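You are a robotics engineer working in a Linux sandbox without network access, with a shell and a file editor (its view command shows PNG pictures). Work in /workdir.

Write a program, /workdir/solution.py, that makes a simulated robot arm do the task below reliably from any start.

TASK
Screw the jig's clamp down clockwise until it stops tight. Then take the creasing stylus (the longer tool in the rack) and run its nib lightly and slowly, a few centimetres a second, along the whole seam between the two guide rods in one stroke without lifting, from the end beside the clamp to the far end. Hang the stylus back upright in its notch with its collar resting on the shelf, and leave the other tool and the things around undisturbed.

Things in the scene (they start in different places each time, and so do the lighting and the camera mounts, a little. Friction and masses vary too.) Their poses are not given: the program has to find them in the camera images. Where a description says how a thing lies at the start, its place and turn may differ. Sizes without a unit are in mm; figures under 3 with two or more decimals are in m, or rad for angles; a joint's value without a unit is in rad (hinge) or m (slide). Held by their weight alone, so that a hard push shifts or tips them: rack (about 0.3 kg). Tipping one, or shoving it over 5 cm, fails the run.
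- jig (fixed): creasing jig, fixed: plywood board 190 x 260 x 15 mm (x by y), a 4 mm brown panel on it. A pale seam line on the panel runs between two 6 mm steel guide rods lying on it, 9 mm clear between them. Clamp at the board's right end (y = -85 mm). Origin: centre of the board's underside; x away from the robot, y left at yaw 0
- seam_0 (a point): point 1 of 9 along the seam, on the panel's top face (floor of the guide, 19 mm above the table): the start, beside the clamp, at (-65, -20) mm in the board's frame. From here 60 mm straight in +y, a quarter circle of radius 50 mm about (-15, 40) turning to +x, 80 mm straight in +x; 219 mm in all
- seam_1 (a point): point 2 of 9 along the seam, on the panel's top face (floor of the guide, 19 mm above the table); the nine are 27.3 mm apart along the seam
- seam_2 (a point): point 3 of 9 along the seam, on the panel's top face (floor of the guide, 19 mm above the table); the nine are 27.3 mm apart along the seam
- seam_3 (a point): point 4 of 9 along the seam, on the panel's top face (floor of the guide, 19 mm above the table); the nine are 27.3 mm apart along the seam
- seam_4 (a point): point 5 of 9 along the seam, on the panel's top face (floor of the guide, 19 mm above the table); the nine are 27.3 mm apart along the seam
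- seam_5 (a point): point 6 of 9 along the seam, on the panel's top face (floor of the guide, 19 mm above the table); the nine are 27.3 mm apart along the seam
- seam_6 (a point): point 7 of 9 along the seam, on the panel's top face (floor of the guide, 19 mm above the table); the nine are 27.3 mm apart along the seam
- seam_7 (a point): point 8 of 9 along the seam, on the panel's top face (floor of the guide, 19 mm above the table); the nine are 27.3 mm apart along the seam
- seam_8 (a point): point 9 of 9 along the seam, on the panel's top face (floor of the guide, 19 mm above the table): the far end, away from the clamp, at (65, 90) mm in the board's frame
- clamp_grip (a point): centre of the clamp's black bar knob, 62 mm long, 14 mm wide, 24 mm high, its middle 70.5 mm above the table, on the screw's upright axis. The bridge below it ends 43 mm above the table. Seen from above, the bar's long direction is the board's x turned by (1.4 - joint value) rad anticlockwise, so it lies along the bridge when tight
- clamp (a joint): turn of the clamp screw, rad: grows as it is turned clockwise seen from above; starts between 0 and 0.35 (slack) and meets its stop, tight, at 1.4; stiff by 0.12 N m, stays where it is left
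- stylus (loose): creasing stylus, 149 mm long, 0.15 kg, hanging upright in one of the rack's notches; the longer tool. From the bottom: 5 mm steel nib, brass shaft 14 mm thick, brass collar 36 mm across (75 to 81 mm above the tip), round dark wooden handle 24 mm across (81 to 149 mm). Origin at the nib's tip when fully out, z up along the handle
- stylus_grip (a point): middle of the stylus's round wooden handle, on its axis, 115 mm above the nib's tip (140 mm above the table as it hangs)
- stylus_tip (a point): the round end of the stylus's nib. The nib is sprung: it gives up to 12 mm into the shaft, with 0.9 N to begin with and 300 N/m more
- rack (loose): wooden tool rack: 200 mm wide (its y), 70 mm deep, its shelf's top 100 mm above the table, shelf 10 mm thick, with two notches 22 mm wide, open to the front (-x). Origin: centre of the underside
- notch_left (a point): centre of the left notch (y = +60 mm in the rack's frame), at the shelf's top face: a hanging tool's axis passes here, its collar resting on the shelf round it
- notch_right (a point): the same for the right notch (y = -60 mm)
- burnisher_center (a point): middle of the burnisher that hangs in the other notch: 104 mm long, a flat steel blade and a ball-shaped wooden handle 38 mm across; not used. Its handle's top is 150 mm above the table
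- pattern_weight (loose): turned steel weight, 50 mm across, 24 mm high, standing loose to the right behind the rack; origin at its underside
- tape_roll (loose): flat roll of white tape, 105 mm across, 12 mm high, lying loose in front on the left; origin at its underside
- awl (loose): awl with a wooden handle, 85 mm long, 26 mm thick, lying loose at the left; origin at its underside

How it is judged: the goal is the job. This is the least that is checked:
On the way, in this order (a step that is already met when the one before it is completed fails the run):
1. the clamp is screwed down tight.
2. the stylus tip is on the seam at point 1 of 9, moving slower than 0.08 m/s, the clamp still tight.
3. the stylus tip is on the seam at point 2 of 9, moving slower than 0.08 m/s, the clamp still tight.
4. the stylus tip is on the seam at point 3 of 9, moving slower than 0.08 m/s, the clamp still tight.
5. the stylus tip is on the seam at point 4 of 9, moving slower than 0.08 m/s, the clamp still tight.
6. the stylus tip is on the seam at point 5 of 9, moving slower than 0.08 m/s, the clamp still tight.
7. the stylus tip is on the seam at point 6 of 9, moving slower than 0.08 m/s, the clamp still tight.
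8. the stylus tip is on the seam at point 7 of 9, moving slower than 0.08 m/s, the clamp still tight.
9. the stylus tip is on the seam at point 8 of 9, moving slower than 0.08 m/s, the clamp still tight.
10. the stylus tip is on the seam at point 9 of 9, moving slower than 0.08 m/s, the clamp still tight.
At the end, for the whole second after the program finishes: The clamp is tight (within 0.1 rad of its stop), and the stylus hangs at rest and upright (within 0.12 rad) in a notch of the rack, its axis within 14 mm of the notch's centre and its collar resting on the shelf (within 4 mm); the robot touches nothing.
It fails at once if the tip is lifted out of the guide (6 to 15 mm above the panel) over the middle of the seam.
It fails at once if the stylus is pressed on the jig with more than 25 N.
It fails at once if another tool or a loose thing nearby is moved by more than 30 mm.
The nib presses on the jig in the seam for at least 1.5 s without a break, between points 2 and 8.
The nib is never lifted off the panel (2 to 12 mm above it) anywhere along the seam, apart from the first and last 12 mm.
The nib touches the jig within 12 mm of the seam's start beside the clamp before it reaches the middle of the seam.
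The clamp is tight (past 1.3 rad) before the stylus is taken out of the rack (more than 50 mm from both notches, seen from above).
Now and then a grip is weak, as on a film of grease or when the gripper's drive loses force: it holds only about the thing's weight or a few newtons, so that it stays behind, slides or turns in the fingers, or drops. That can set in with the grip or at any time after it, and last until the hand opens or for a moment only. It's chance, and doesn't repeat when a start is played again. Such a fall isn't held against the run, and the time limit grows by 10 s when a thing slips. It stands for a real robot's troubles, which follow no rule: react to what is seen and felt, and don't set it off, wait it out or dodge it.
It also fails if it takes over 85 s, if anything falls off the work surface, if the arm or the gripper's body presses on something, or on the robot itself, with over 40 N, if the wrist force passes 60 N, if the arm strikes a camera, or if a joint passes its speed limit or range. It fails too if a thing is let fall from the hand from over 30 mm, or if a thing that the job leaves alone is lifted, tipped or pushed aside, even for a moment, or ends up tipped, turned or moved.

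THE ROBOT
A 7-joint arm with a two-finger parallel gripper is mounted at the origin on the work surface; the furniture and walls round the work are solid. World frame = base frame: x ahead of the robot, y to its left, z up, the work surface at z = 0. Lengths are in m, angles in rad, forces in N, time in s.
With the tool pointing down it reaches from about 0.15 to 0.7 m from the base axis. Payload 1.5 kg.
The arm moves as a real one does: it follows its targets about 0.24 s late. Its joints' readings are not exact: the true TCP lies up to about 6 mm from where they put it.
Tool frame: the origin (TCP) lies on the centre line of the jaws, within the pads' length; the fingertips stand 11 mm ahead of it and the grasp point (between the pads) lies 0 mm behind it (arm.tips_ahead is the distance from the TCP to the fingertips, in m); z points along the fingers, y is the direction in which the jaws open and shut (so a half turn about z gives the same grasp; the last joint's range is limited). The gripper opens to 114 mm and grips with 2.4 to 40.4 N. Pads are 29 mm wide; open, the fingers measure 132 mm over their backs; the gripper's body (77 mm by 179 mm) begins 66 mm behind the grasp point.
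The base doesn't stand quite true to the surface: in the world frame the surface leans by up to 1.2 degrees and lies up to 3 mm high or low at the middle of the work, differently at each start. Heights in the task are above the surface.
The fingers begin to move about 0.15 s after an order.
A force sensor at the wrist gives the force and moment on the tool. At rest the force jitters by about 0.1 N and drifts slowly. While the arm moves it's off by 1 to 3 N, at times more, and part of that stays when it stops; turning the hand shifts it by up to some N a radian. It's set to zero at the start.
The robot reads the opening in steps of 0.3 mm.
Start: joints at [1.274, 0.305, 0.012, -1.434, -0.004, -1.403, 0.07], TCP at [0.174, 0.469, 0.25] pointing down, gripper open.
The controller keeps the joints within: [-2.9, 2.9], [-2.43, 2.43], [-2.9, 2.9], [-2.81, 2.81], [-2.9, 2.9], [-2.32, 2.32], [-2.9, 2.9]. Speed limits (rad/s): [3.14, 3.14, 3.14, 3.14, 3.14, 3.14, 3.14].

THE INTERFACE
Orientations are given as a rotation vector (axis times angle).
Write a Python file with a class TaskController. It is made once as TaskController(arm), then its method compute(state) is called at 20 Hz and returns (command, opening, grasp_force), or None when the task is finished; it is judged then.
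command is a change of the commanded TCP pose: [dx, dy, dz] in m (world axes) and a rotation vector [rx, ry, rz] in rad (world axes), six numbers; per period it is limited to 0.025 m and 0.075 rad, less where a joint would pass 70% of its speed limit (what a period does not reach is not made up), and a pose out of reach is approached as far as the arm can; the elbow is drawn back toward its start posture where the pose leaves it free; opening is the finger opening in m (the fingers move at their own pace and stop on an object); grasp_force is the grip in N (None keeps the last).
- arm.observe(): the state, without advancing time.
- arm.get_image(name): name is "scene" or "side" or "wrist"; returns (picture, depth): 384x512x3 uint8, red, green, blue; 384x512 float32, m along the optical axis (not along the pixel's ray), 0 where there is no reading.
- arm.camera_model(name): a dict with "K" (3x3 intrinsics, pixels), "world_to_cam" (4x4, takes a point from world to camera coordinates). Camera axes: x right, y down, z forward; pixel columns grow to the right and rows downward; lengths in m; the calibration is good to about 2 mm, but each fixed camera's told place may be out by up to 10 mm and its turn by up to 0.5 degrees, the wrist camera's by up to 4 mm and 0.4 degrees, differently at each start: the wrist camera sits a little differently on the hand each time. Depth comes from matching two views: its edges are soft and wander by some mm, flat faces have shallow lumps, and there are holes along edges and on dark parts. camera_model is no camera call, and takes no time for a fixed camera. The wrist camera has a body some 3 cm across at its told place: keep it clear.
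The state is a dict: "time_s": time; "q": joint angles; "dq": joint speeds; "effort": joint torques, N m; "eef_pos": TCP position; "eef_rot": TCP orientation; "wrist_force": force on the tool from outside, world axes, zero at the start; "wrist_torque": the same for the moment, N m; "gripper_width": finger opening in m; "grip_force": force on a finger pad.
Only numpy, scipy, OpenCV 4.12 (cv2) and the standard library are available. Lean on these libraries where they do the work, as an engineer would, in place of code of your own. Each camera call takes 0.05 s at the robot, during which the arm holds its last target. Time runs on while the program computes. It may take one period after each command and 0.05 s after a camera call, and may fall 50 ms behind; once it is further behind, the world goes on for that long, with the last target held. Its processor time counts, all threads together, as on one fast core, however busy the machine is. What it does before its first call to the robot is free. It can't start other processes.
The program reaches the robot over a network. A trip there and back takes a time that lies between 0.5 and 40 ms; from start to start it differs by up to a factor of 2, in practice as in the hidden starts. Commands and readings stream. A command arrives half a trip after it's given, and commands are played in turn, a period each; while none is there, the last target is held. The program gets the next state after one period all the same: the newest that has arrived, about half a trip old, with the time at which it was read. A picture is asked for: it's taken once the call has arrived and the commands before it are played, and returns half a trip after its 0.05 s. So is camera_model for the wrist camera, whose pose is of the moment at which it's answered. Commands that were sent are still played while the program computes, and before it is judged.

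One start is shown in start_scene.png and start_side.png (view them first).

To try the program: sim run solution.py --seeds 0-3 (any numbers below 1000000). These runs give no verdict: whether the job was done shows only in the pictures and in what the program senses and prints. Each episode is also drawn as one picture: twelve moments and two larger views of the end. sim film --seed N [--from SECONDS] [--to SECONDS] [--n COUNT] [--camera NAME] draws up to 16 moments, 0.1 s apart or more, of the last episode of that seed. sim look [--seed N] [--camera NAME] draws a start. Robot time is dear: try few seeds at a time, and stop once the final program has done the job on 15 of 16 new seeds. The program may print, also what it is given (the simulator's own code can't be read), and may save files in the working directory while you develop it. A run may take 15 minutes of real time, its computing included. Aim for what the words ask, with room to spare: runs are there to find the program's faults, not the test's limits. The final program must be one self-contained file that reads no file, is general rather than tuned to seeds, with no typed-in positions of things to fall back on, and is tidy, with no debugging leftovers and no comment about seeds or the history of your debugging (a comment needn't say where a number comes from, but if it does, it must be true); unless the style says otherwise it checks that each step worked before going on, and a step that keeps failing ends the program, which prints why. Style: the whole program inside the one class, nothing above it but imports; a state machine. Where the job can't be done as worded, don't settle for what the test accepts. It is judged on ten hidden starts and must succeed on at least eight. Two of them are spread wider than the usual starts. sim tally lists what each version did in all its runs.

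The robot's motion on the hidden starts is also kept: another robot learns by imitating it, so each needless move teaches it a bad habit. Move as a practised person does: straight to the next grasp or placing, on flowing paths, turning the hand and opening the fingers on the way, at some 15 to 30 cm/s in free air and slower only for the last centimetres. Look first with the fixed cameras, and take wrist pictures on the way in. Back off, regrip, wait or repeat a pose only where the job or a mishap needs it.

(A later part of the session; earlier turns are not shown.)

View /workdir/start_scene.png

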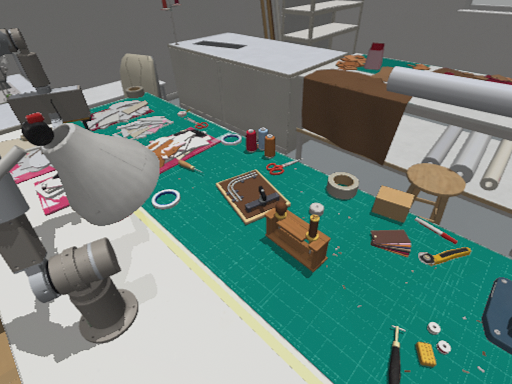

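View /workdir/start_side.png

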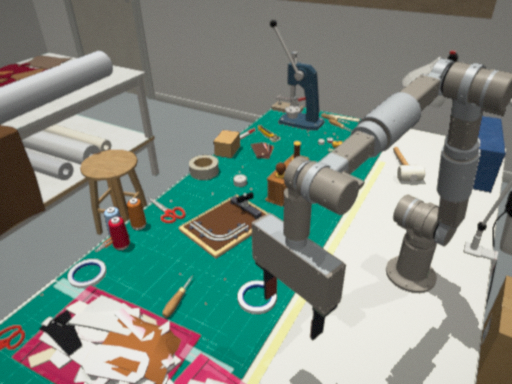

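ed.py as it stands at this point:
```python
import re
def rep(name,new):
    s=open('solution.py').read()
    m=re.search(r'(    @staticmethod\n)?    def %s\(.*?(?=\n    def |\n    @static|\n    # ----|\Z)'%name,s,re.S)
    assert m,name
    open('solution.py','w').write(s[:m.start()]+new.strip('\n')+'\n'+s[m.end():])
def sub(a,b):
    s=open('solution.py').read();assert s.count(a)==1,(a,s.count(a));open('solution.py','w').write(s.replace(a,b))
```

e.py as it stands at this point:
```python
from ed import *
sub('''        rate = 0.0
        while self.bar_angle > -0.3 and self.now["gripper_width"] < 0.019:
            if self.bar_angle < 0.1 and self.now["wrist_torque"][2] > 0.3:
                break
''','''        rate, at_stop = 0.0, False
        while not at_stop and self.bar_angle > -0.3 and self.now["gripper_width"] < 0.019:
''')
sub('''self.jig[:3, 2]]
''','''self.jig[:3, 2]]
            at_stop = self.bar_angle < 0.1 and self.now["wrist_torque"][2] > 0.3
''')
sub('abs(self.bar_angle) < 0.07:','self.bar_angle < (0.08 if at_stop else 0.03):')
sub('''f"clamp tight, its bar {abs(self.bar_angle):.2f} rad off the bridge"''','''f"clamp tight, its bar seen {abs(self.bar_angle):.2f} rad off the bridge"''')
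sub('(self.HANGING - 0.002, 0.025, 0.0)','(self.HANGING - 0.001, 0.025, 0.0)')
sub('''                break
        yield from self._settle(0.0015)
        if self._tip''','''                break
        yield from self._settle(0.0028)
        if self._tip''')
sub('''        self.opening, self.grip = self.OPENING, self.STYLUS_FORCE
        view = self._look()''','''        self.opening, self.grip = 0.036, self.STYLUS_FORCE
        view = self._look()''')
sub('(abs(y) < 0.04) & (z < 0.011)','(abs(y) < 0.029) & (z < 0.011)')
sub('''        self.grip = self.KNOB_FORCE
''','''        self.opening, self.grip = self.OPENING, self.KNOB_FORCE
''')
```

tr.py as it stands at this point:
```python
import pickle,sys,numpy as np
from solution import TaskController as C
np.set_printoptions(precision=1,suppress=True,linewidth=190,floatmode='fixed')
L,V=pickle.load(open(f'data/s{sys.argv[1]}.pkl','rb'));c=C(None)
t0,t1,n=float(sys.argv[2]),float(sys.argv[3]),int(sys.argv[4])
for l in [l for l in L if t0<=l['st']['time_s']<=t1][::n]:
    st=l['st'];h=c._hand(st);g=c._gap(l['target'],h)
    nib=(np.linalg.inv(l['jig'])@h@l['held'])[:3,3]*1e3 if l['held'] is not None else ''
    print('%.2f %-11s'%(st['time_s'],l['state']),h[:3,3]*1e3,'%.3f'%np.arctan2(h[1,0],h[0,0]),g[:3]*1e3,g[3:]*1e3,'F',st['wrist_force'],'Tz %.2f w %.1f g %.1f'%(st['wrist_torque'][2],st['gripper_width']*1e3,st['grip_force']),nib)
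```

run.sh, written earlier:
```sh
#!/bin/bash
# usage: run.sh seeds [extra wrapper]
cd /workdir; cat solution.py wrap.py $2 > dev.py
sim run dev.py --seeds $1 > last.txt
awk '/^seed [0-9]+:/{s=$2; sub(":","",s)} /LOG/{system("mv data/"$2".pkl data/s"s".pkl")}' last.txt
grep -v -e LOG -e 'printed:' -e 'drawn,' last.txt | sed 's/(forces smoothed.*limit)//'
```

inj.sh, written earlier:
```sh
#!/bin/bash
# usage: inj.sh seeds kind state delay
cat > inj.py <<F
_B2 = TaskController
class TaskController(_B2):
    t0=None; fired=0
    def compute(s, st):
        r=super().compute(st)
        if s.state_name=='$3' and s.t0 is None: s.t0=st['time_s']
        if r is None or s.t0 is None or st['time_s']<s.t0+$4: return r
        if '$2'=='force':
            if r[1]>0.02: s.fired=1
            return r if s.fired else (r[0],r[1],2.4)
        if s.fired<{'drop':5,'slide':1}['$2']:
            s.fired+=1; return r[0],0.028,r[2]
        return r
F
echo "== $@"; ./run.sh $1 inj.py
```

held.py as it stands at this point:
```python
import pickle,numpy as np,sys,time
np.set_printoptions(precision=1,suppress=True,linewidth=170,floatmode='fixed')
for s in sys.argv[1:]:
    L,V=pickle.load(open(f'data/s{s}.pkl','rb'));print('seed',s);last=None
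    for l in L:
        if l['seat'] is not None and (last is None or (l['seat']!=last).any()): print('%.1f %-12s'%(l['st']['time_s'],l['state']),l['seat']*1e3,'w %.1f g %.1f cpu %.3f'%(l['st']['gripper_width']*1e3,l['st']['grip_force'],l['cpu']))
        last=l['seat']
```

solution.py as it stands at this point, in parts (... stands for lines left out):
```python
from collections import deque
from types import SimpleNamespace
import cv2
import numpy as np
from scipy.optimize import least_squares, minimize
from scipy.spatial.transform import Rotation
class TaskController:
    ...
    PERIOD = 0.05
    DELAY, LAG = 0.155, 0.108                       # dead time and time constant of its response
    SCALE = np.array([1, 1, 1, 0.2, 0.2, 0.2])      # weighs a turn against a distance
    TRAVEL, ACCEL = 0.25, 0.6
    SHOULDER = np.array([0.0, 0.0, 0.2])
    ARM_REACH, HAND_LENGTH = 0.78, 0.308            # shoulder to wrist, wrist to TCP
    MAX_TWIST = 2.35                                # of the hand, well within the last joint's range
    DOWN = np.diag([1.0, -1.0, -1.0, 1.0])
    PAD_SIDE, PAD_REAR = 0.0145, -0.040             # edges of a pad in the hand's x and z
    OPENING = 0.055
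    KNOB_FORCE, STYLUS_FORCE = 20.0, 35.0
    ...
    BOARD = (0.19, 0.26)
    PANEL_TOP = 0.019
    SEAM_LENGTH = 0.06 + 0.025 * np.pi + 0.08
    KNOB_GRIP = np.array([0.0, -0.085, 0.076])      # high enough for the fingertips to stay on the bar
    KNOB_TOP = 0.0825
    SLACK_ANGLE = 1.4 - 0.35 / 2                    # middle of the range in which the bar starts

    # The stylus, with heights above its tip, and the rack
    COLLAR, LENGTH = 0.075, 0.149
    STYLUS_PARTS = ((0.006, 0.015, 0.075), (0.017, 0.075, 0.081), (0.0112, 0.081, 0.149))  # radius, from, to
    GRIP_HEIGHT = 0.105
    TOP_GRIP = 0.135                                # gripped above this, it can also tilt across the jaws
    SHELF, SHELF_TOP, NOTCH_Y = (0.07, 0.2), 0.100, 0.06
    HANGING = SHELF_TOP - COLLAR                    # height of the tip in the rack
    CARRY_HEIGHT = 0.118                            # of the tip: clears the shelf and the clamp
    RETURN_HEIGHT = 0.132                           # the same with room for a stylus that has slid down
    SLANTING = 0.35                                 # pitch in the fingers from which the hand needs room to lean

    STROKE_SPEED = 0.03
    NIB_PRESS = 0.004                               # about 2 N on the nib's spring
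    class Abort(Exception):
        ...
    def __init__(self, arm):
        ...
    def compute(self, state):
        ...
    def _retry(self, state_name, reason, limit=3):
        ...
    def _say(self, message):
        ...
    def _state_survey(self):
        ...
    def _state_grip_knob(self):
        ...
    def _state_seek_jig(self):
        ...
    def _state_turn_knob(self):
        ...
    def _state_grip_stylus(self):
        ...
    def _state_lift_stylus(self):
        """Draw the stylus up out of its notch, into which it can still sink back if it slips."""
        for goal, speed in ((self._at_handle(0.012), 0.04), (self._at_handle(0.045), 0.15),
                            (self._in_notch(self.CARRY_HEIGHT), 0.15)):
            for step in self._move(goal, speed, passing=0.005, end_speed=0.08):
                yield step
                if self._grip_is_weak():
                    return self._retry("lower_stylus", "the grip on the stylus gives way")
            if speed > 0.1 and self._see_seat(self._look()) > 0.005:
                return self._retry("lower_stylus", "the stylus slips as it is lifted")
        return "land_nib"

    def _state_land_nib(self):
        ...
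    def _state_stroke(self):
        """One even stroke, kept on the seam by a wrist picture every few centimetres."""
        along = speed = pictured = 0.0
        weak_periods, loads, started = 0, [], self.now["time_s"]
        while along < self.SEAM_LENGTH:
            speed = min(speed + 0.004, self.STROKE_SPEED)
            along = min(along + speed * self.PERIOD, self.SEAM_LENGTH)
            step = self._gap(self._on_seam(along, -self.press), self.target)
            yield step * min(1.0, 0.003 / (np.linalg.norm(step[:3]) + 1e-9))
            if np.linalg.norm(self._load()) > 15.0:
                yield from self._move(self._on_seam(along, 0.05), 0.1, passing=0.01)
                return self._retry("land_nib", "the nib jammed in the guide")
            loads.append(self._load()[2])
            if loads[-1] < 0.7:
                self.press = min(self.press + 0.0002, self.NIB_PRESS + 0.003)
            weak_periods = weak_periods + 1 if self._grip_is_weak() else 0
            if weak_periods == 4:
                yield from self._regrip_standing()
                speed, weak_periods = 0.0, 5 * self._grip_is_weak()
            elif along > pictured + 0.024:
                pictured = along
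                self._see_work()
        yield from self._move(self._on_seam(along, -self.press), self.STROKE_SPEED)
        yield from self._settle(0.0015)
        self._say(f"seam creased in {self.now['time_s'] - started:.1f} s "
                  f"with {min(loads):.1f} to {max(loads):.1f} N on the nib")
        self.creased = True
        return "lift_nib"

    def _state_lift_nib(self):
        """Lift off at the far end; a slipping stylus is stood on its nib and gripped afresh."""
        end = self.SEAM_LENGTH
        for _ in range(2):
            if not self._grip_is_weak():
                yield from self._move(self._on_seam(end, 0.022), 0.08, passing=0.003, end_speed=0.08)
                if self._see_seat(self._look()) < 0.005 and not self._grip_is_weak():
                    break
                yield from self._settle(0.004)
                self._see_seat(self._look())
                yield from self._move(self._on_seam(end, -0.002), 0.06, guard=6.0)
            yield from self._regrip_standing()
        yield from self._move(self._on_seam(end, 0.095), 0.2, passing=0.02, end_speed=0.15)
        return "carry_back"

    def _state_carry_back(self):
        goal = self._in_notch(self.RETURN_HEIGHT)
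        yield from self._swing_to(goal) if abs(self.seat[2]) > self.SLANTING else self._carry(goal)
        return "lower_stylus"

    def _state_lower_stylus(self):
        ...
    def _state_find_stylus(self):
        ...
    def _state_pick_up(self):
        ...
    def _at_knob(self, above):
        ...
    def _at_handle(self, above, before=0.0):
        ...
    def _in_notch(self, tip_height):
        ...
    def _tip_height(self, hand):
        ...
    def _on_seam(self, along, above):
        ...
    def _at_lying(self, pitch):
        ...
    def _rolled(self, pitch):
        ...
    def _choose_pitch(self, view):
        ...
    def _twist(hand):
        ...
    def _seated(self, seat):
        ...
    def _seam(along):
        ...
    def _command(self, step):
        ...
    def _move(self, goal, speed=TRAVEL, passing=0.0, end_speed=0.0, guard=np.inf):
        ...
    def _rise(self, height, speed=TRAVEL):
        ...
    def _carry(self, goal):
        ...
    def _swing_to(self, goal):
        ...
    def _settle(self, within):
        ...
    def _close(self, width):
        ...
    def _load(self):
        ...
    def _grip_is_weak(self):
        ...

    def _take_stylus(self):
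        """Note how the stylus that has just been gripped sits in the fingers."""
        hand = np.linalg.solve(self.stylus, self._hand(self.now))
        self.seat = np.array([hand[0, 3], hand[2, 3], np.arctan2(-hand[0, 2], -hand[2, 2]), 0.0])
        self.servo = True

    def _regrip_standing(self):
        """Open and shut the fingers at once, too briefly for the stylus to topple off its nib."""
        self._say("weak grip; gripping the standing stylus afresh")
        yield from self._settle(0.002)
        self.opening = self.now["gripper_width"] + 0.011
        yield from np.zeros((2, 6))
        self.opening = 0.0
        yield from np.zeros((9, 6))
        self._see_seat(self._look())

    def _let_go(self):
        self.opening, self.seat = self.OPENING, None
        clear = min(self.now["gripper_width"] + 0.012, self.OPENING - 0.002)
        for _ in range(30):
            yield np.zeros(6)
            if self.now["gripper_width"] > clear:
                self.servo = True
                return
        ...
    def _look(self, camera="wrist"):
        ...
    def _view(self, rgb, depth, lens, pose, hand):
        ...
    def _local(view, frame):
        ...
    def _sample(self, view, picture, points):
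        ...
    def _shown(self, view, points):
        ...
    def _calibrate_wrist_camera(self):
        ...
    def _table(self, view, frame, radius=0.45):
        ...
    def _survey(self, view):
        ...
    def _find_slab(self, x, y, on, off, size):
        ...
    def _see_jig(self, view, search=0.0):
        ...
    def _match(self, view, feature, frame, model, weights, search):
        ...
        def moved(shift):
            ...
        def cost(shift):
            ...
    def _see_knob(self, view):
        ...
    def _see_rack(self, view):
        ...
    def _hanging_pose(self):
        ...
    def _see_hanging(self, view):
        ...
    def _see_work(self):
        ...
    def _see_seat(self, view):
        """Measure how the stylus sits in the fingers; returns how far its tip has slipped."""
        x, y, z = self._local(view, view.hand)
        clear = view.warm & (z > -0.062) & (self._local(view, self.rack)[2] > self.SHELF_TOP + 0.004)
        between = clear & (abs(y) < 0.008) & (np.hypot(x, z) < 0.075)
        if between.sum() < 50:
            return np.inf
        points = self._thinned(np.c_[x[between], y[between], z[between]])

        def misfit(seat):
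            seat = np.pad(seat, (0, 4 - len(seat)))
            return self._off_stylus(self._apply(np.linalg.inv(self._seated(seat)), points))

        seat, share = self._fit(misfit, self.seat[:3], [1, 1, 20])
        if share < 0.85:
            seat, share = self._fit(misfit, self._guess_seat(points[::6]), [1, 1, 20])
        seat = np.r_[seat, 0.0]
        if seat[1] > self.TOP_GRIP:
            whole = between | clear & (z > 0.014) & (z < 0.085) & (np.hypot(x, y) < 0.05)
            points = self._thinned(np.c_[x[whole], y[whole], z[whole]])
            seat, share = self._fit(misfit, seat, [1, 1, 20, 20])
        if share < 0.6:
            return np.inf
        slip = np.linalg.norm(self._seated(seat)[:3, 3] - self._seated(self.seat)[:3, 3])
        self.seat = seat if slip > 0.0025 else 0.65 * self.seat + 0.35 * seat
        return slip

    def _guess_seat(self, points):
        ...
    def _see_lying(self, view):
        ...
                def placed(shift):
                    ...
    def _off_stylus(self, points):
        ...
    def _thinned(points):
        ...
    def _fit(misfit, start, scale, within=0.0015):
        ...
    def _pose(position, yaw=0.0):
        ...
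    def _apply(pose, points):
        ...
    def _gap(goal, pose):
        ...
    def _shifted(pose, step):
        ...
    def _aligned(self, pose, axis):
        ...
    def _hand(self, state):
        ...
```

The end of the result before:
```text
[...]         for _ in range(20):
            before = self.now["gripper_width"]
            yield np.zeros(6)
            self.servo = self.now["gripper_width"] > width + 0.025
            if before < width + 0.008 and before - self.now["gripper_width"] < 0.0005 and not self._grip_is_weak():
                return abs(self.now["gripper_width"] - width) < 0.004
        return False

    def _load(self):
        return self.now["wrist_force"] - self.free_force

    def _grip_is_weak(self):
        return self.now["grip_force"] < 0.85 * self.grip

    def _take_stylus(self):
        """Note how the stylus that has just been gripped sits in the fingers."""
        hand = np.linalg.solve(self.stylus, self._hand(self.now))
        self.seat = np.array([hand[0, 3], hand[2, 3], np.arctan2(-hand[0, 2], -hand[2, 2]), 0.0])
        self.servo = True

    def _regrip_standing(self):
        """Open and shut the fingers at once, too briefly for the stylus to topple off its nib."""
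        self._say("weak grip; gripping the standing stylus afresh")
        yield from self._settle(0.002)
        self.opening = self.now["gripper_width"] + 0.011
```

```bash
cd /workdir; cat > e.py <<'E'
from ed import *
sub('''afresh")
        yield from self._settle(0.002)
''','''afresh")
        relief = np.clip((self._load()[2] - self.WEIGHT) / self.NIB_SPRING, 0.0, 0.003)     # or it would hop
        yield np.r_[relief * self.jig[:3, 2], 0, 0, 0]
        yield from np.zeros((4, 6))
        yield from self._settle(0.001)
''')
sub('''    GRIP_HEIGHT = 0.105
''','''    WEIGHT, NIB_SPRING = 1.5, 300.0                 # N, N/m
    GRIP_HEIGHT = 0.105
''')
sub('''                speed, weak_periods = 0.0, 5 * self._grip_is_weak()
''','''                speed = 0.0
                if not self._grip_is_weak():
                    weak_periods = 0
''')
sub('''        for goal, speed in ((self._at_handle(0.012), 0.04), (self._at_handle(0.045), 0.15),
                            (self._in_notch(self.CARRY_HEIGHT), 0.15)):
''','''        for goal, speed, check in ((self._at_handle(0.012), 0.04, False), (self._at_handle(0.045), 0.15, True),
                                   (self._in_notch(self.CARRY_HEIGHT), 0.15, True)):
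''')
sub('if speed > 0.1 and self._see_seat','if check and self._see_seat')
sub('''        yield from self._swing_to(goal) if abs(self.seat[2]) > self.SLANTING else self._carry(goal)
''','''        if abs(self.seat[2]) > self.SLANTING:
            yield from self._swing_to(goal)
        else:
            yield from self._carry(goal)
''')
E
python e.py; ./inj.sh 32-33 force stroke 5.0; python sm.py 32 33; python held.py 32 | grep stroke; python tr.py 32 20.5 24 2 | cut -c1-20,88-200
sed 's/^        if share < 0.6:/        self.dbg=(between.sum(),share)\n&/' solution.py > t.py; python - <<'E'
import pickle,numpy as np
from t import TaskController as C
for s in (12,14,15,16,17,20,21,22,23,28,32,33):
    L,V=pickle.load(open(f'data/s{s}.pkl','rb'));o=[]
    for w in V:
        if w['pre']['seat'] is None or w['st']['grip_force']<20: continue
        c=C(None)
        for k,v in w['pre'].items(): setattr(c,k,v)
        c.seat=np.r_[c.seat,0][:4];r=c._see_seat(c._view(*w['args']));o.append((*c.dbg,r*1e3))
    o=np.array(o);print(s,o[:,0].min(),o[:,1].min().round(2),o[:2,2].round(1),o[2:,2].max().round(1))
E
```

```text
== 32-33 force stroke 5.0
seed 32: ran (34.05 s, 0.23 s of it while the program computed)
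  peaks : {'wrist_N': 4.09, 'joint_speed': 0.33}
    survey@0.0 grip_knob@0.3 turn_knob@5.4 8.1 s: clamp tight, its bar seen 0.01 rad off the bridge
    grip_stylus@8.0 lift_stylus@11.7 land_nib@12.6 stroke@16.4 21.6 s: weak grip; gripping the standing stylus afresh
    26.5 s: seam creased in 10.1 s with 1.4 to 2.8 N on the nib
    lift_nib@26.5 carry_back@27.2 lower_stylus@29.4 32.8 s: done, the stylus hangs in its notch
    done@32.7 
seed 33: ran (36.33 s, 0.24 s of it while the program computed)
  peaks : {'wrist_N': 5.95, 'joint_speed': 0.39}
    survey@0.0 grip_knob@0.3 turn_knob@4.9 7.7 s: clamp tight, its bar seen 0.00 rad off the bridge
    grip_stylus@7.7 lift_stylus@11.5 land_nib@12.4 stroke@16.9 17.1 s: weak grip; gripping the standing stylus afresh
    22.1 s: weak grip; gripping the standing stylus afresh
    28.2 s: seam creased in 11.3 s with 1.1 to 3.3 N on the nib
    lift_nib@28.2 carry_back@28.9 lower_stylus@31.6 35.0 s: done, the stylus hangs in its notch
    done@34.9 
2 run
32 Fz 1.2 2.1 2.8 Ty ptp 0.27 lat 1.7 z [12.4 18.0] vmax 0.049 q7max 1.55 q4 -0.92 Tz 0.56 weak 32 [(21.48, 2.4), (21.52, 2.4), (21.57, 2.4), (21.62, 2.4)]
33 Fz 1.0 2.1 3.1 Ty ptp 0.26 lat 2.5 z [13.7 18.0] vmax 0.064 q7max 2.09 q4 -0.84 Tz 0.63 weak 101 [(14.32, 28.2), (14.38, 27.2), (14.47, 27.0), (14.53, 27.0)]
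17.4 stroke       [  0.7 104.1   1.5   0.0] w 23.3 g 35.0 cpu 0.022
18.3 stroke       [  0.7 104.0   3.5   0.0] w 23.3 g 35.0 cpu 0.024
19.1 stroke       [  0.8 104.0   3.6   0.0] w 23.3 g 35.0 cpu 0.036
20.0 stroke       [  0.7 104.0   4.9   0.0] w 23.3 g 35.0 cpu 0.026
20.8 stroke       [  0.8 104.0   4.3   0.0] w 23.3 g 35.0 cpu 0.021
23.4 stroke       [ -0.8 104.6 -10.8   0.0] w 23.3 g 35.0 cpu 0.023
23.6 stroke       [ -1.8 105.0 -21.9   0.0] w 23.3 g 35.0 cpu 0.030
24.5 stroke       [ -2.4 105.2 -26.0   0.0] w 23.3 g 35.0 cpu 0.029
25.4 stroke       [ -2.8 105.4 -30.6   0.0] w 23.3 g 35.0 cpu 0.031
26.2 stroke       [ -3.0 105.5 -34.3   0.0] w 23.3 g 35.0 cpu 0.028
20.52 stroke      [5[-0.6 -0.4  0.7] Tz -0.00 w 23.3 g 35.0 [-48.3  79.2  15.7]
20.62 stroke      [5[-0.3 -0.1  0.4] Tz -0.01 w 23.3 g 35.0 [-46.6  80.4  15.7]
20.73 stroke      [5[-0.6  0.0  0.7] Tz 0.00 w 23.3 g 35.0 [-44.1  82.2  15.5]
20.82 stroke      [5[-0.6 -0.3  0.3] Tz -0.01 w 23.3 g 35.0 [-41.3  84.3  15.4]
20.98 stroke      [5[-1.1 -0.2  0.6] Tz -0.01 w 23.3 g 35.0 [-37.2  86.3  15.3]
21.07 stroke      [5[-1.3  0.1  0.6] Tz -0.01 w 23.3 g 35.0 [-34.8  87.3  15.2]
21.18 stroke      [5[-1.1  0.3  0.4] Tz -0.01 w 23.3 g 35.0 [-32.2  88.4  15.2]
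21.27 stroke      [5[-1.1  0.1  0.6] Tz -0.01 w 23.3 g 35.0 [-29.2  89.2  15.1]
21.38 stroke      [5.4  0.1  0.4] Tz -0.01 w 23.3 g 35.0 [-26.1  90.0  15.1]
21.48 stroke      [5.9  0.1  0.3] Tz -0.01 w 23.9 g 2.4 [-22.7  90.8  15.0]
21.57 stroke      [5 0.9  1.1] Tz -0.01 w 23.9 g 2.4 [-19.8  91.1  15.0]
21.68 stroke      [5 0.4  0.7] Tz -0.02 w 23.9 g 2.4 [-16.7  91.0  15.0]
21.77 stroke      [5.3  0.2  0.1] Tz -0.01 w 23.9 g 2.4 [-13.3  90.8  15.5]
21.88 stroke      [5.5  0.5  0.3] Tz -0.00 w 23.9 g 2.4 [-9.4 90.4 16.3]
21.98 stroke      [5 0.7  0.2] Tz -0.00 w 23.9 g 2.4 [-7.4 89.9 16.4]
22.07 stroke      [5 0.5  0.3] Tz -0.01 w 23.9 g 2.4 [-6.5 89.3 16.2]
22.18 stroke      [59  0.3] Tz -0.01 w 23.9 g 2.4 [-6.4 88.7 15.9]
22.27 stroke      [56  0.4] Tz -0.00 w 23.9 g 2.4 [-6.3 88.4 15.5]
22.38 stroke      [56  0.3] Tz -0.02 w 23.9 g 2.4 [-6.3 88.3 15.2]
22.48 stroke      [57  0.5] Tz -0.00 w 23.9 g 2.4 [-6.6 88.6 15.5]
22.57 stroke      [59  0.2] Tz -0.00 w 23.9 g 2.4 [-6.7 88.9 16.4]
22.68 stroke      [5 0.5 -0.1] Tz -0.01 w 23.9 g 2.4 [-6.8 89.1 17.4]
22.77 stroke      [5 0.6 -0.2] Tz -0.01 w 23.9 g 2.4 [-8.6 89.4 18.3]
22.88 stroke      [5 0.9 -0.4] Tz -0.01 w 23.3 g 35.0 [-10.2  89.7  18.7]
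22.98 stroke      [5 0.7 -0.6] Tz -0.01 w 23.3 g 35.0 [-11.3  90.0  18.9]
23.07 stroke      [5 0.7 -0.1] Tz -0.01 w 30.2 g 0.0 [-12.5  90.3  19.0]
23.18 stroke      [5 0.7 -0.3] Tz -0.01 w 27.2 g 0.0 [-12.6  90.4  19.0]
23.27 stroke      [5 0.5  0.0] Tz -0.00 w 23.3 g 35.0 [-12.8  90.3  18.8]
23.38 stroke      [5.1  0.5  0.2] Tz -0.00 w 23.3 g 35.0 [-12.8  90.4  18.0]
23.53 stroke      [5.7  0.6  0.1] Tz -0.01 w 23.3 g 35.0 [-11.8  90.3  17.5]
23.63 stroke      [5.7  0.8  0.3] Tz -0.00 w 23.3 g 35.0 [-10.0  89.8  16.6]
23.78 stroke      [5.6  0.6  0.4] Tz -0.00 w 23.3 g 35.0 [-7.9 89.5 16.6]
23.88 stroke      [5.5  0.5  0.4] Tz -0.02 w 23.3 g 35.0 [-6.8 89.2 16.9]
23.98 stroke      [5.8  0.2  0.3] Tz -0.01 w 23.3 g 35.0 [-6.3 89.5 16.1]
12 2758.0 0.97 [0.6 0.5] 1.4
14 2759.0 0.97 [0.3 0.5] 0.6
15 2888.0 0.96 [1.5 0.8] 2.3
16 2895.0 0.96 [3.  0.4] 2.7
17 2869.0 0.96 [1.4 0.9] 3.2
20 2698.0 0.96 [1.4 0.9] 0.8
21 2836.0 0.96 [2.1 1.1] 0.8
22 2584.0 0.97 [1.9 1.3] 2.8
23 2868.0 0.96 [1.3 0.4] 1.2
28 2685.0 0.96 [1.5 0.9] 1.6
32 2470.0 0.95 [1.  0.6] 1.7
33 2603.0 0.97 [1.5 0.8] 1.8
```

```bash
cd /workdir; cat > e.py <<'E'
from ed import *
rep('_regrip_standing','''
    def _regrip_standing(self):
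        """Open and shut the fingers at once, too briefly for the stylus to topple off its nib."""
        self._say("weak grip; gripping the standing stylus afresh")
        self.servo = False
        yield from np.zeros((5, 6))
        self.opening = self.now["gripper_width"] + 0.011
        yield from np.zeros((2, 6))
        self.opening = 0.0
        yield from np.zeros((8, 6))
        self._see_seat(self._look())
        self.servo = True
''')
sub('''    WEIGHT, NIB_SPRING = 1.5, 300.0                 # N, N/m
''','')
E
python e.py; ./inj.sh 32-33 force stroke 5.0; python held.py 32 33| grep stroke; python tr.py 32 21.3 24 2 | cut -c1-7,80-200;  python tr.py 33 21.3 24.5 2 | cut -c1-7,80-200
```

```text
== 32-33 force stroke 5.0
seed 32: ran (33.22 s, 0.3 s of it while the program computed)
  peaks : {'wrist_N': 5.24, 'joint_speed': 0.34}
    survey@0.0 grip_knob@0.3 turn_knob@5.5 8.2 s: clamp tight, its bar seen 0.02 rad off the bridge
    grip_stylus@8.1 lift_stylus@11.7 land_nib@12.6 stroke@16.5 21.7 s: weak grip; gripping the standing stylus afresh
    25.6 s: seam creased in 9.1 s with 1.7 to 3.5 N on the nib
    lift_nib@25.6 carry_back@26.3 lower_stylus@28.5 31.9 s: done, the stylus hangs in its notch
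    done@31.8 
seed 33: ran (34.16 s, 0.28 s of it while the program computed)
  peaks : {'wrist_N': 4.57, 'joint_speed': 0.36}
    survey@0.0 grip_knob@0.3 turn_knob@4.9 7.8 s: clamp tight, its bar seen 0.02 rad off the bridge
    grip_stylus@7.7 lift_stylus@11.6 land_nib@12.5 stroke@16.9 22.1 s: weak grip; gripping the standing stylus afresh
    26.0 s: seam creased in 9.1 s with 1.4 to 3.2 N on the nib
    lift_nib@26.0 carry_back@26.7 lower_stylus@29.4 32.8 s: done, the stylus hangs in its notch
    done@32.7 
2 run
17.5 stroke       [  1.1 104.1   4.1   0.0] w 23.3 g 35.0 cpu 0.031
18.3 stroke       [  1.2 104.1   4.1   0.0] w 23.3 g 35.0 cpu 0.032
19.2 stroke       [  1.2 104.0   2.7   0.0] w 23.3 g 35.0 cpu 0.028
20.1 stroke       [  1.2 104.0   4.0   0.0] w 23.3 g 35.0 cpu 0.033
20.9 stroke       [  1.3 104.0   3.4   0.0] w 23.3 g 35.0 cpu 0.024
22.4 stroke       [ 1.0 99.6 -5.2  0.0] w 23.3 g 34.7 cpu 0.029
22.7 stroke       [ 1.1 99.6 -8.6  0.0] w 23.3 g 34.7 cpu 0.043
23.6 stroke       [ 1.1 99.6 -9.0  0.0] w 23.3 g 34.7 cpu 0.033
24.5 stroke       [  1.2  99.6 -11.8   0.0] w 23.3 g 34.7 cpu 0.032
25.3 stroke       [  1.2  99.6 -12.0   0.0] w 23.3 g 34.7 cpu 0.030
17.9 stroke       [  0.6 103.6  -4.8   0.0] w 23.3 g 35.0 cpu 0.031
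18.8 stroke       [  0.6 103.6  -5.6   0.0] w 23.3 g 35.0 cpu 0.025
19.6 stroke       [  0.6 103.5  -4.5   0.0] w 23.3 g 35.0 cpu 0.029
20.5 stroke       [  0.7 103.5  -5.2   0.0] w 23.3 g 35.0 cpu 0.029
21.3 stroke       [  0.6 103.5  -5.0   0.0] w 23.3 g 35.0 cpu 0.033
22.9 stroke       [ -0.2  99.7 -33.3   0.0] w 23.3 g 34.7 cpu 0.022
23.1 stroke       [ -0.2  99.7 -33.4   0.0] w 23.3 g 34.7 cpu 0.026
24.0 stroke       [ -0.1  99.7 -33.5   0.0] w 23.3 g 34.7 cpu 0.027
24.9 stroke       [ -0.1  99.7 -34.8   0.0] w 23.3 g 34.7 cpu 0.028
25.7 stroke       [ -0.1  99.7 -34.5   0.0] w 23.3 g 34.7 cpu 0.028
21.30 s38.8] F [-0.9 -0.1  0.6] Tz 0.02 w 23.3 g 35.0 [-30.6  88.9  15.1]
21.40 s4] F [-1.1  0.3  0.4] Tz -0.00 w 23.3 g 35.0 [-27.6  89.7  15.1]
21.50 s0] F [-1.2  0.3  0.5] Tz -0.01 w 23.3 g 35.0 [-24.5  90.4  15.0]
21.60 sF [-0.9  0.3  0.8] Tz -0.01 w 23.9 g 2.4 [-21.3  91.1  15.0]
21.70 sF [-0.9  0.5  0.4] Tz -0.01 w 23.9 g 2.4 [-18.2  91.0  15.0]
21.80 s8] F [-1.0  0.2  0.4] Tz -0.00 w 23.9 g 2.4 [-15.1  91.0  15.1]
21.90 s3] F [-0.7  0.4  0.9] Tz -0.01 w 23.9 g 2.4 [-11.2  90.5  15.0]
22.00 sF [-0.7  0.4  0.7] Tz -0.00 w 23.3 g 35.0 [-8.4 90.2 14.5]
22.10 sF [-0.9  0.7  0.9] Tz -0.01 w 23.3 g 35.0 [-7.5 89.9 14.0]
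22.20 sF [ 0.1  0.6 -0.3] Tz -0.01 w 30.2 g 0.0 [-4.8 89.2 13.3]
22.30 sF [-0.1  0.9 -0.3] Tz -0.02 w 27.2 g 0.0 [-3.7 88.6 13.0]
22.40 s-0.4  0.6 -0.1] Tz -0.01 w 23.3 g 34.7 [-5.2 88.6 12.7]
22.56 sF [-0.1  0.7  0.1] Tz -0.00 w 23.3 g 34.7 [-5.3 89.2 16.6]
22.66 s2] F [-0.4  0.7  0.5] Tz -0.01 w 23.3 g 34.7 [-5.3 89.2 16.3]
22.81 s1] F [-0.0  0.8  0.8] Tz -0.02 w 23.3 g 34.7 [-4.9 89.6 14.4]
22.91 sF [-0.1  0.8  0.9] Tz -0.01 w 23.3 g 34.7 [-4.9 89.5 13.9]
23.01 sF [-0.2  0.8  1.0] Tz 0.00 w 23.3 g 34.7 [-4.9 89.5 14.2]
23.11 sF [-0.2  0.8  0.7] Tz -0.02 w 23.3 g 34.7 [-4.9 89.6 14.2]
23.21 sF [-1.2  0.2  0.3] Tz -0.01 w 23.3 g 34.7 [-4.1 89.5 16.1]
23.31 sF [-0.9  0.4 -0.2] Tz -0.01 w 23.3 g 34.7 [-0.1 89.3 17.6]
23.41 sF [-0.4  0.4  0.2] Tz -0.01 w 23.3 g 34.7 [ 3.4 89.7 17.4]
23.51 sF [-0.6  0.7  0.1] Tz -0.00 w 23.3 g 34.7 [ 6.6 89.9 16.6]
23.61 sF [-0.9  0.6  0.1] Tz -0.01 w 23.3 g 34.7 [ 9.6 89.9 15.9]
23.77 s-1.1  0.5  0.6] Tz 0.00 w 23.3 g 34.7 [14.3 90.0 14.9]
23.87 s-1.0  0.6  0.9] Tz -0.02 w 23.3 g 34.7 [16.6 90.1 14.6]
23.97 s-0.6  0.2  0.8] Tz 0.00 w 23.3 g 34.7 [19.2 90.1 14.4]
21.32 s1] F [-0.5 -0.4  0.6] Tz 0.00 w 23.3 g 35.0 [-39.6  85.0  14.8]
21.48 s53.2] F [-0.1 -1.1  0.9] Tz 0.00 w 23.3 g 35.0 [-35.9  87.6  14.8]
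21.57 s56.2] F [-0.2 -1.2  1.1] Tz 0.00 w 23.3 g 35.0 [-33.9  88.6  14.9]
21.68 s50.0] F [-0.6 -0.6  0.5] Tz 0.00 w 23.3 g 35.0 [-31.7  89.5  14.8]
21.77 s38.2] F [-0.3 -1.1  1.3] Tz 0.01 w 23.3 g 35.0 [-29.0  90.2  14.8]
21.88 s24.5] F [-0.7 -0.7  0.5] Tz 0.01 w 23.3 g 35.0 [-26.2  91.0  14.8]
21.98 s09.4] F [-0.4 -0.4  1.2] Tz -0.00 w 23.9 g 2.4 [-23.2  92.7  14.9]
22.07 s7] F [-0.8 -0.4  0.5] Tz -0.00 w 23.9 g 2.4 [-20.7  93.5  14.9]
22.18 s9] F [-0.6  0.0  0.6] Tz 0.01 w 23.9 g 2.4 [-17.3  92.8  15.0]
22.27 s9] F [-0.4 -0.5  0.5] Tz -0.00 w 23.9 g 2.4 [-13.4  91.4  15.1]
22.38 sF [ 0.1 -0.5  0.6] Tz -0.00 w 23.9 g 2.4 [-10.5  89.6  15.3]
22.48 s 0.1 -0.2  0.6] Tz 0.00 w 23.3 g 35.0 [-8.8 88.5 15.4]
22.57 s 0.6 -0.5 -0.2] Tz 0.01 w 25.9 g 0.0 [-7.3 87.7 15.0]
22.68 s 0.2 -0.5 -0.2] Tz 0.00 w 30.8 g 0.0 [-6.6 86.6 14.6]
22.77 sF [-0.3 -0.4  0.0] Tz -0.00 w 23.3 g 34.8 [-6.2 86.3 14.2]
22.88 s7] F [ 0.2 -0.5  0.2] Tz 0.00 w 23.3 g 34.7 [-6.4 88.1 17.7]
23.02 s5] F [ 0.2 -0.5 -0.0] Tz 0.01 w 23.3 g 34.8 [-6.4 88.1 17.9]
23.12 s8] F [-0.3  0.6 -0.0] Tz -0.01 w 23.3 g 34.7 [-5.2 87.4 18.1]
23.27 sF [-0.1 -0.2 -0.2] Tz 0.01 w 23.3 g 34.7 [-6.6 88.8 18.5]
23.38 s7] F [ 0.1 -0.4 -0.0] Tz 0.00 w 23.3 g 34.7 [-6.9 89.1 17.8]
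23.48 s5] F [ 0.1 -0.6  0.2] Tz 0.00 w 23.3 g 34.7 [-7.0 89.3 17.0]
23.57 sF [-0.5 -0.3  0.4] Tz 0.00 w 23.3 g 34.7 [-5.7 89.9 15.8]
23.68 sF [-0.6 -0.1  0.5] Tz -0.01 w 23.3 g 34.7 [-2.5 90.6 15.0]
23.77 sF [-0.7  0.1  0.7] Tz -0.00 w 23.3 g 34.7 [ 1.2 90.7 14.5]
23.88 sF [-0.7 -0.3  0.7] Tz 0.00 w 23.3 g 34.7 [ 4.9 90.5 14.2]
23.98 sF [-1.0 -0.5  0.5] Tz -0.01 w 23.3 g 34.7 [ 8.5 90.1 14.2]
24.13 sF [-0.4 -0.4  1.1] Tz -0.01 w 23.3 g 34.7 [13.7 89.7 14.3]
24.23 s-0.6 -0.3  0.9] Tz -0.00 w 23.3 g 34.7 [16.2 89.5 14.4]
24.33 s-0.7 -0.3  0.8] Tz -0.02 w 23.3 g 34.7 [18.5 89.5 14.5]
24.43 s-0.8 -0.3  0.7] Tz -0.00 w 23.3 g 34.7 [21.0 89.6 14.6]
```

```bash
cd /workdir; md5sum solution.py; sim run solution.py --seeds 1000-1007 | grep -v printed: | sed 's/(forces smoothed.*limit)//'
```

```text
64bcfd89c992eee95e82ed8627ec3400  solution.py
seed 1000: ran (33.61 s, 0.17 s of it while the program computed)
  peaks : {'wrist_N': 8.52, 'joint_speed': 0.37}
    7.3 s: clamp tight, its bar seen 0.01 rad off the bridge
    25.2 s: seam creased in 8.1 s with 1.9 to 3.2 N on the nib
    32.3 s: done, the stylus hangs in its notch
seed 1001: ran (33.11 s, 0.2 s of it while the program computed)
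  peaks : {'wrist_N': 4.44, 'joint_speed': 0.38}
    7.5 s: clamp tight, its bar seen 0.02 rad off the bridge
    24.9 s: seam creased in 8.1 s with 1.2 to 2.8 N on the nib
    31.8 s: done, the stylus hangs in its notch
seed 1002: ran (33.23 s, 0.19 s of it while the program computed)
  peaks : {'wrist_N': 14.34, 'joint_speed': 0.37}
    7.7 s: clamp tight, its bar seen 0.01 rad off the bridge
    25.1 s: seam creased in 8.2 s with 1.8 to 2.8 N on the nib
    31.9 s: done, the stylus hangs in its notch
seed 1003: ran (33.23 s, 0.17 s of it while the program computed)
  peaks : {'wrist_N': 5.97, 'joint_speed': 0.38}
    7.5 s: clamp tight, its bar seen 0.01 rad off the bridge
    25.1 s: seam creased in 8.1 s with 1.0 to 2.4 N on the nib
    31.9 s: done, the stylus hangs in its notch
seed 1004: ran (30.55 s, 0.17 s of it while the program computed)
  peaks : {'wrist_N': 10.96, 'joint_speed': 0.4}
    7.5 s: clamp tight, its bar seen 0.02 rad off the bridge
    23.2 s: seam creased in 8.1 s with 1.7 to 3.1 N on the nib
    29.2 s: done, the stylus hangs in its notch
seed 1005: ran (32.66 s, 0.24 s of it while the program computed)
  peaks : {'wrist_N': 6.11, 'joint_speed': 0.35}
    7.7 s: clamp tight, its bar seen 0.01 rad off the bridge
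    24.7 s: seam creased in 8.1 s with 1.8 to 3.1 N on the nib
    31.4 s: done, the stylus hangs in its notch
seed 1006: ran (32.1 s, 0.15 s of it while the program computed)
  peaks : {'wrist_N': 13.3, 'joint_speed': 0.34}
    7.6 s: clamp tight, its bar seen 0.01 rad off the bridge
    24.3 s: seam creased in 8.1 s with 1.8 to 2.9 N on the nib
    30.8 s: done, the stylus hangs in its notch
seed 1007: ran (31.07 s, 0.21 s of it while the program computed)
  peaks : {'wrist_N': 7.88, 'joint_speed': 0.35}
    8.2 s: clamp tight, its bar seen 0.01 rad off the bridge
    23.7 s: seam creased in 8.1 s with 1.6 to 2.6 N on the nib
    29.8 s: done, the stylus hangs in its notch
seed 1000 drawn, picture: /workdir/pics/film_60_1000.png
seed 1001 drawn, picture: /workdir/pics/film_60_1001.png
seed 1002 drawn, picture: /workdir/pics/film_60_1002.png
seed 1003 drawn, picture: /workdir/pics/film_60_1003.png
seed 1004 drawn, picture: /workdir/pics/film_60_1004.png
seed 1005 drawn, picture: /workdir/pics/film_60_1005.png
seed 1006 drawn, picture: /workdir/pics/film_60_1006.png
seed 1007 drawn, picture: /workdir/pics/film_60_1007.png
8 run
```

```bash
cd /workdir; sim run solution.py --seeds 1008-1015 | grep -v -e printed: -e drawn, | sed 's/(forces smoothed.*limit)//'; sim tally | tail -3; python - <<'E'
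import cv2,glob,numpy as np
ims=[]
for s in range(1000,1016):
    im=cv2.imread(glob.glob(f'pics/film_*_{s}.png')[-1]);a=cv2.resize(im[675:,:600][60:360,40:560],(390,225));b=cv2.resize(im[675:,600:][130:330,200:440],(270,225),interpolation=cv2.INTER_CUBIC)
    o=np.hstack([a,b]);cv2.putText(o,str(s),(5,20),0,.7,(0,255,255),2);ims.append(o)
ims+=[ims[0]*0]*2
cv2.imwrite('o1.png',np.vstack([np.hstack(ims[i:i+3]) for i in range(0,18,3)]))
E
sim film --seed 1003 --from 16 --to 26 --n 12 --camera wrist
```

View /workdir/o1.png

```text
seed 1008: ran (32.7 s, 0.17 s of it while the program computed)
  peaks : {'wrist_N': 7.54, 'joint_speed': 0.37}
    7.8 s: clamp tight, its bar seen 0.02 rad off the bridge
    24.9 s: seam creased in 8.2 s with 1.4 to 2.8 N on the nib
    31.4 s: done, the stylus hangs in its notch
seed 1009: ran (38.09 s, 0.22 s of it while the program computed)
  peaks : {'wrist_N': 6.89, 'joint_speed': 0.36}
    7.5 s: clamp tight, its bar seen 0.01 rad off the bridge
    11.5 s: the grip on the stylus gives way; going to lower_stylus
    29.8 s: seam creased in 8.2 s with 1.6 to 2.8 N on the nib
    36.8 s: done, the stylus hangs in its notch
seed 1010: ran (31.74 s, 0.27 s of it while the program computed)
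  peaks : {'wrist_N': 5.3, 'joint_speed': 0.4}
    8.1 s: clamp tight, its bar seen 0.01 rad off the bridge
    24.2 s: seam creased in 8.1 s with 1.2 to 2.9 N on the nib
    30.4 s: done, the stylus hangs in its notch
seed 1011: ran (33.44 s, 0.17 s of it while the program computed)
  peaks : {'wrist_N': 8.63, 'joint_speed': 0.4}
    7.7 s: clamp tight, its bar seen 0.02 rad off the bridge
    25.2 s: seam creased in 8.2 s with 1.7 to 2.9 N on the nib
    32.1 s: done, the stylus hangs in its notch
seed 1012: ran (31.87 s, 0.19 s of it while the program computed)
  peaks : {'wrist_N': 5.69, 'joint_speed': 0.38}
    8.2 s: clamp tight, its bar seen 0.00 rad off the bridge
    24.4 s: seam creased in 8.2 s with 1.4 to 3.1 N on the nib
    30.6 s: done, the stylus hangs in its notch
seed 1013: ran (31.9 s, 0.12 s of it while the program computed)
  peaks : {'wrist_N': 17.12, 'joint_speed': 0.39}
    7.5 s: clamp tight, its bar seen 0.01 rad off the bridge
    24.1 s: seam creased in 8.1 s with 1.7 to 3.0 N on the nib
    30.6 s: done, the stylus hangs in its notch
seed 1014: ran (35.06 s, 0.17 s of it while the program computed)
  peaks : {'wrist_N': 5.64, 'joint_speed': 0.36}
    7.3 s: clamp tight, its bar seen 0.01 rad off the bridge
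    26.1 s: seam creased in 8.2 s with 1.4 to 2.6 N on the nib
    33.8 s: done, the stylus hangs in its notch
seed 1015: ran (33.43 s, 0.17 s of it while the program computed)
  peaks : {'wrist_N': 5.09, 'joint_speed': 0.4}
    7.3 s: clamp tight, its bar seen 0.00 rad off the bridge
    25.1 s: seam creased in 8.1 s with 1.6 to 2.8 N on the nib
    32.1 s: done, the stylus hangs in its notch
8 run
version 19, dev.py: 2 runs, on seeds 32-33; peak wrist force 6 N, highest fall 0 mm, largest shift of a thing to be left alone 0 mm
version 20, dev.py: 2 runs, on seeds 32-33; peak wrist force 5 N, highest fall 0 mm, largest shift of a thing to be left alone 0 mm
version 21, solution.py as it stands: 16 runs, on seeds 1000-1015; peak wrist force 17 N, highest fall 0 mm, largest shift of a thing to be left alone 0 mm
picture: /workdir/pics/part_1_1003.png
```

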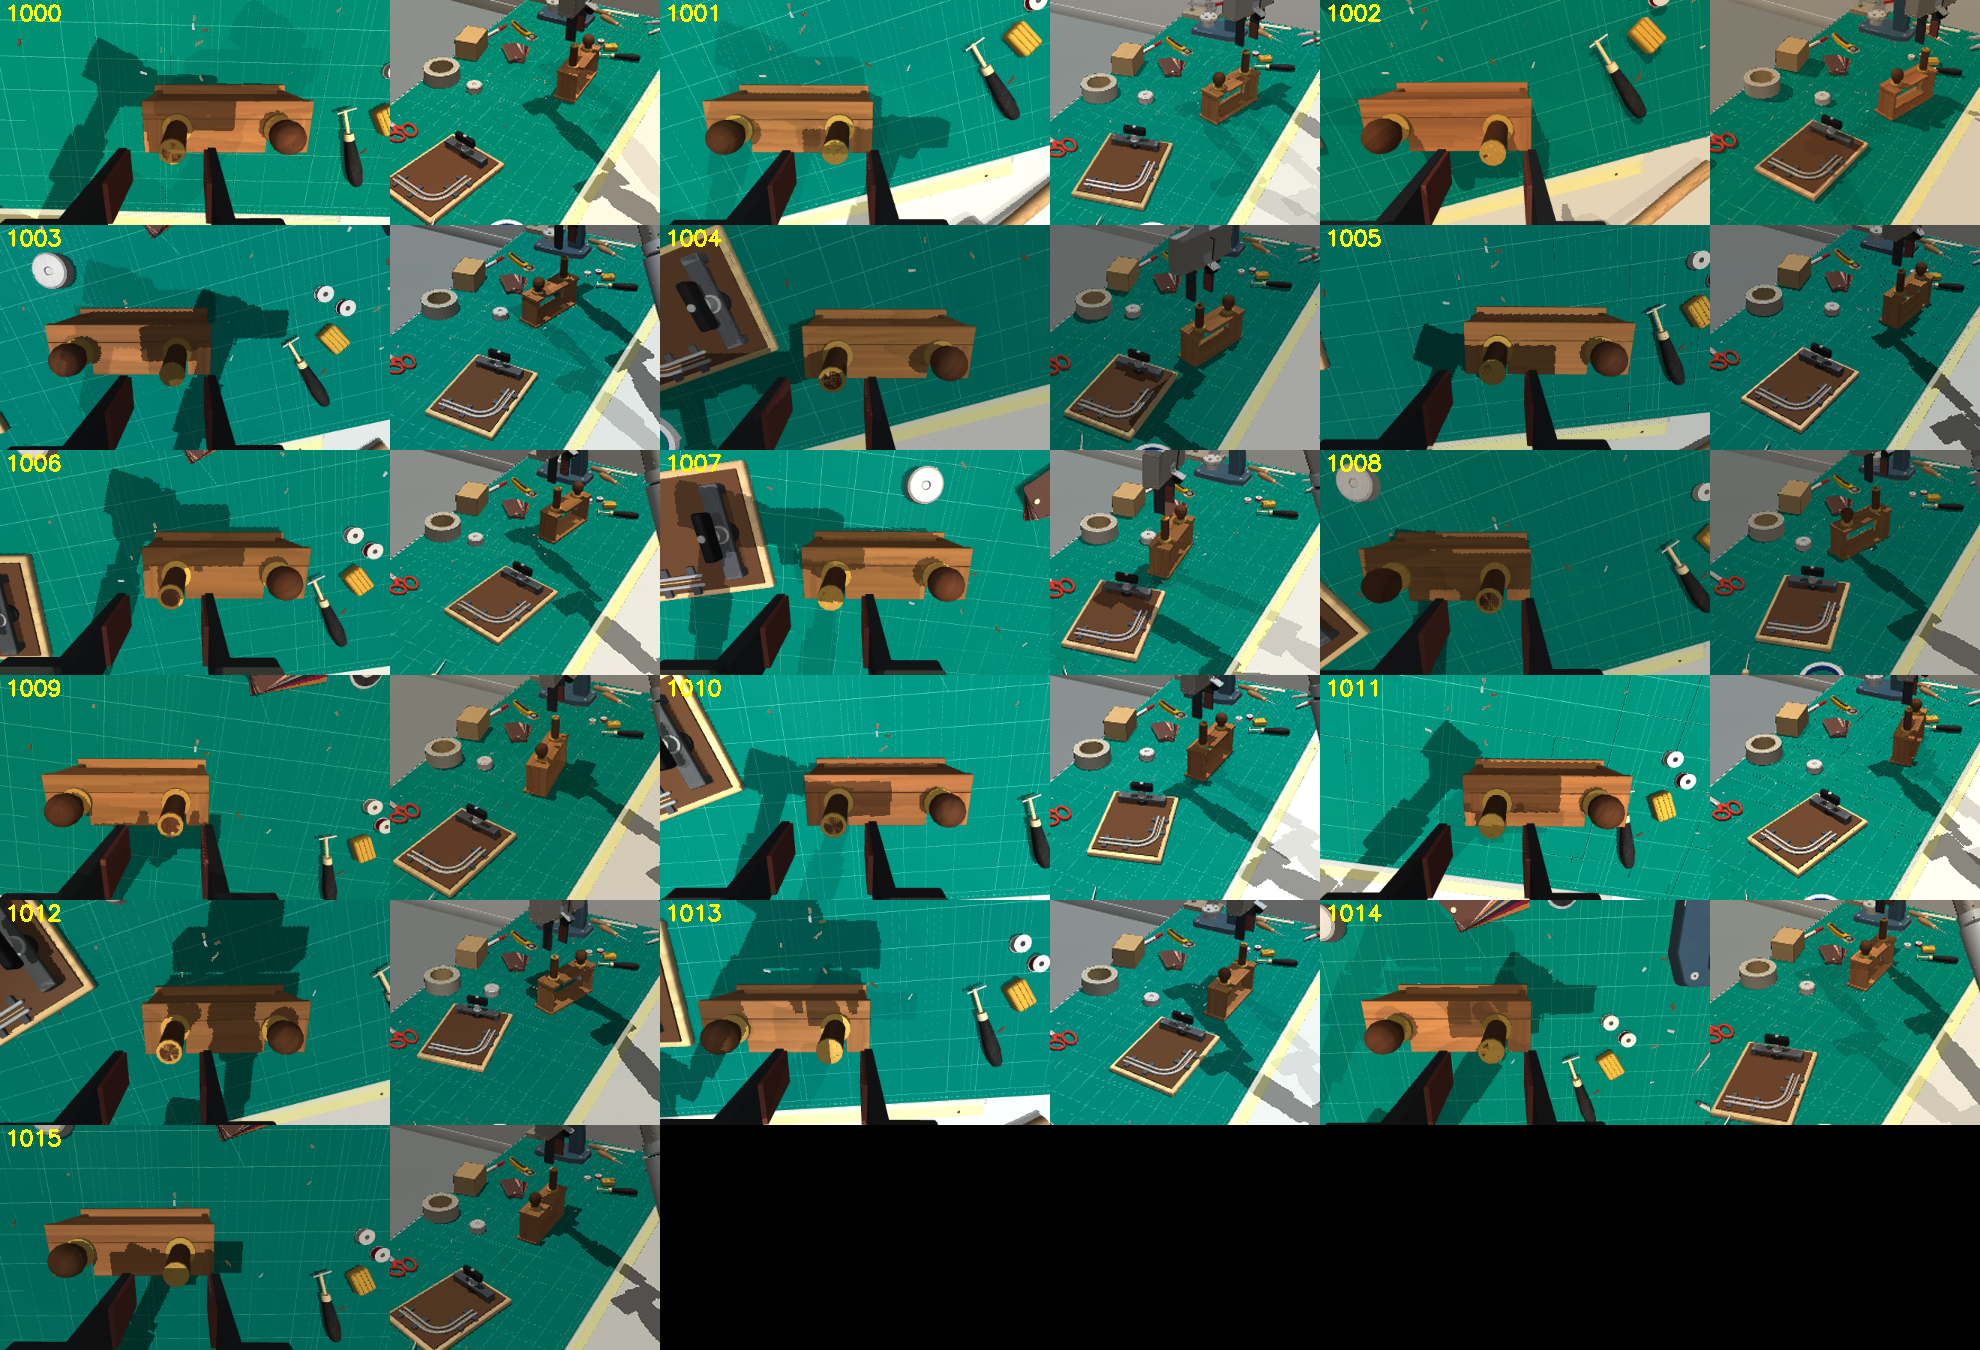

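View /workdir/pics/part_1_1003.png

```bash
cd /workdir; md5sum solution.py; grep -n -i -E 'seed|dbg|pickle|open\(|score =' solution.py; grep -n -E '^[^ ]' solution.py; mkdir -p dev; mv a.py e.py ed.py t.py v.py v1.py coarse.py probe*.py wrap.py dev.py inj.* run.sh held.py im.py sm.py st.py tr.py o?.png last.txt data dev/; ls
```

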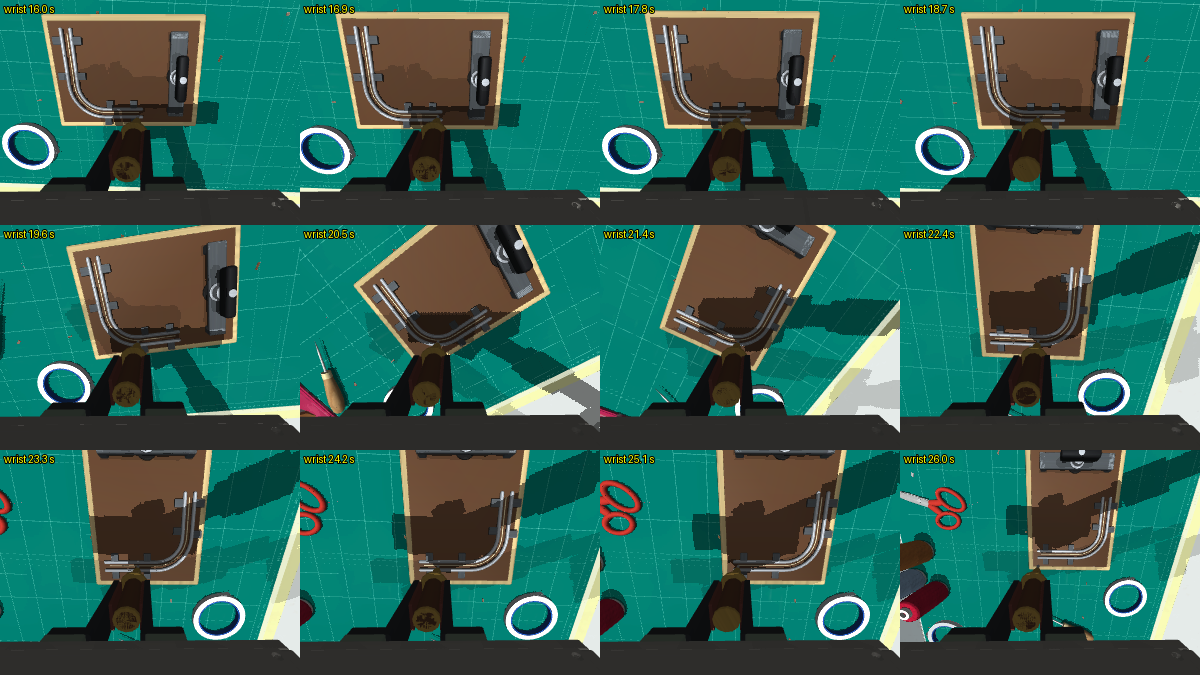

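```text
64bcfd89c992eee95e82ed8627ec3400  solution.py
672:        jig, score = self._match(view, steel, jig, model[shown].reshape(-1, 3), np.tile(profile, shown.sum()), search)
1:from collections import deque
2:from types import SimpleNamespace
4:import cv2
5:import numpy as np
6:from scipy.optimize import least_squares, minimize
7:from scipy.spatial.transform import Rotation
10:class TaskController:
dev
pics
solution.py
start_scene.png
start_side.png
```

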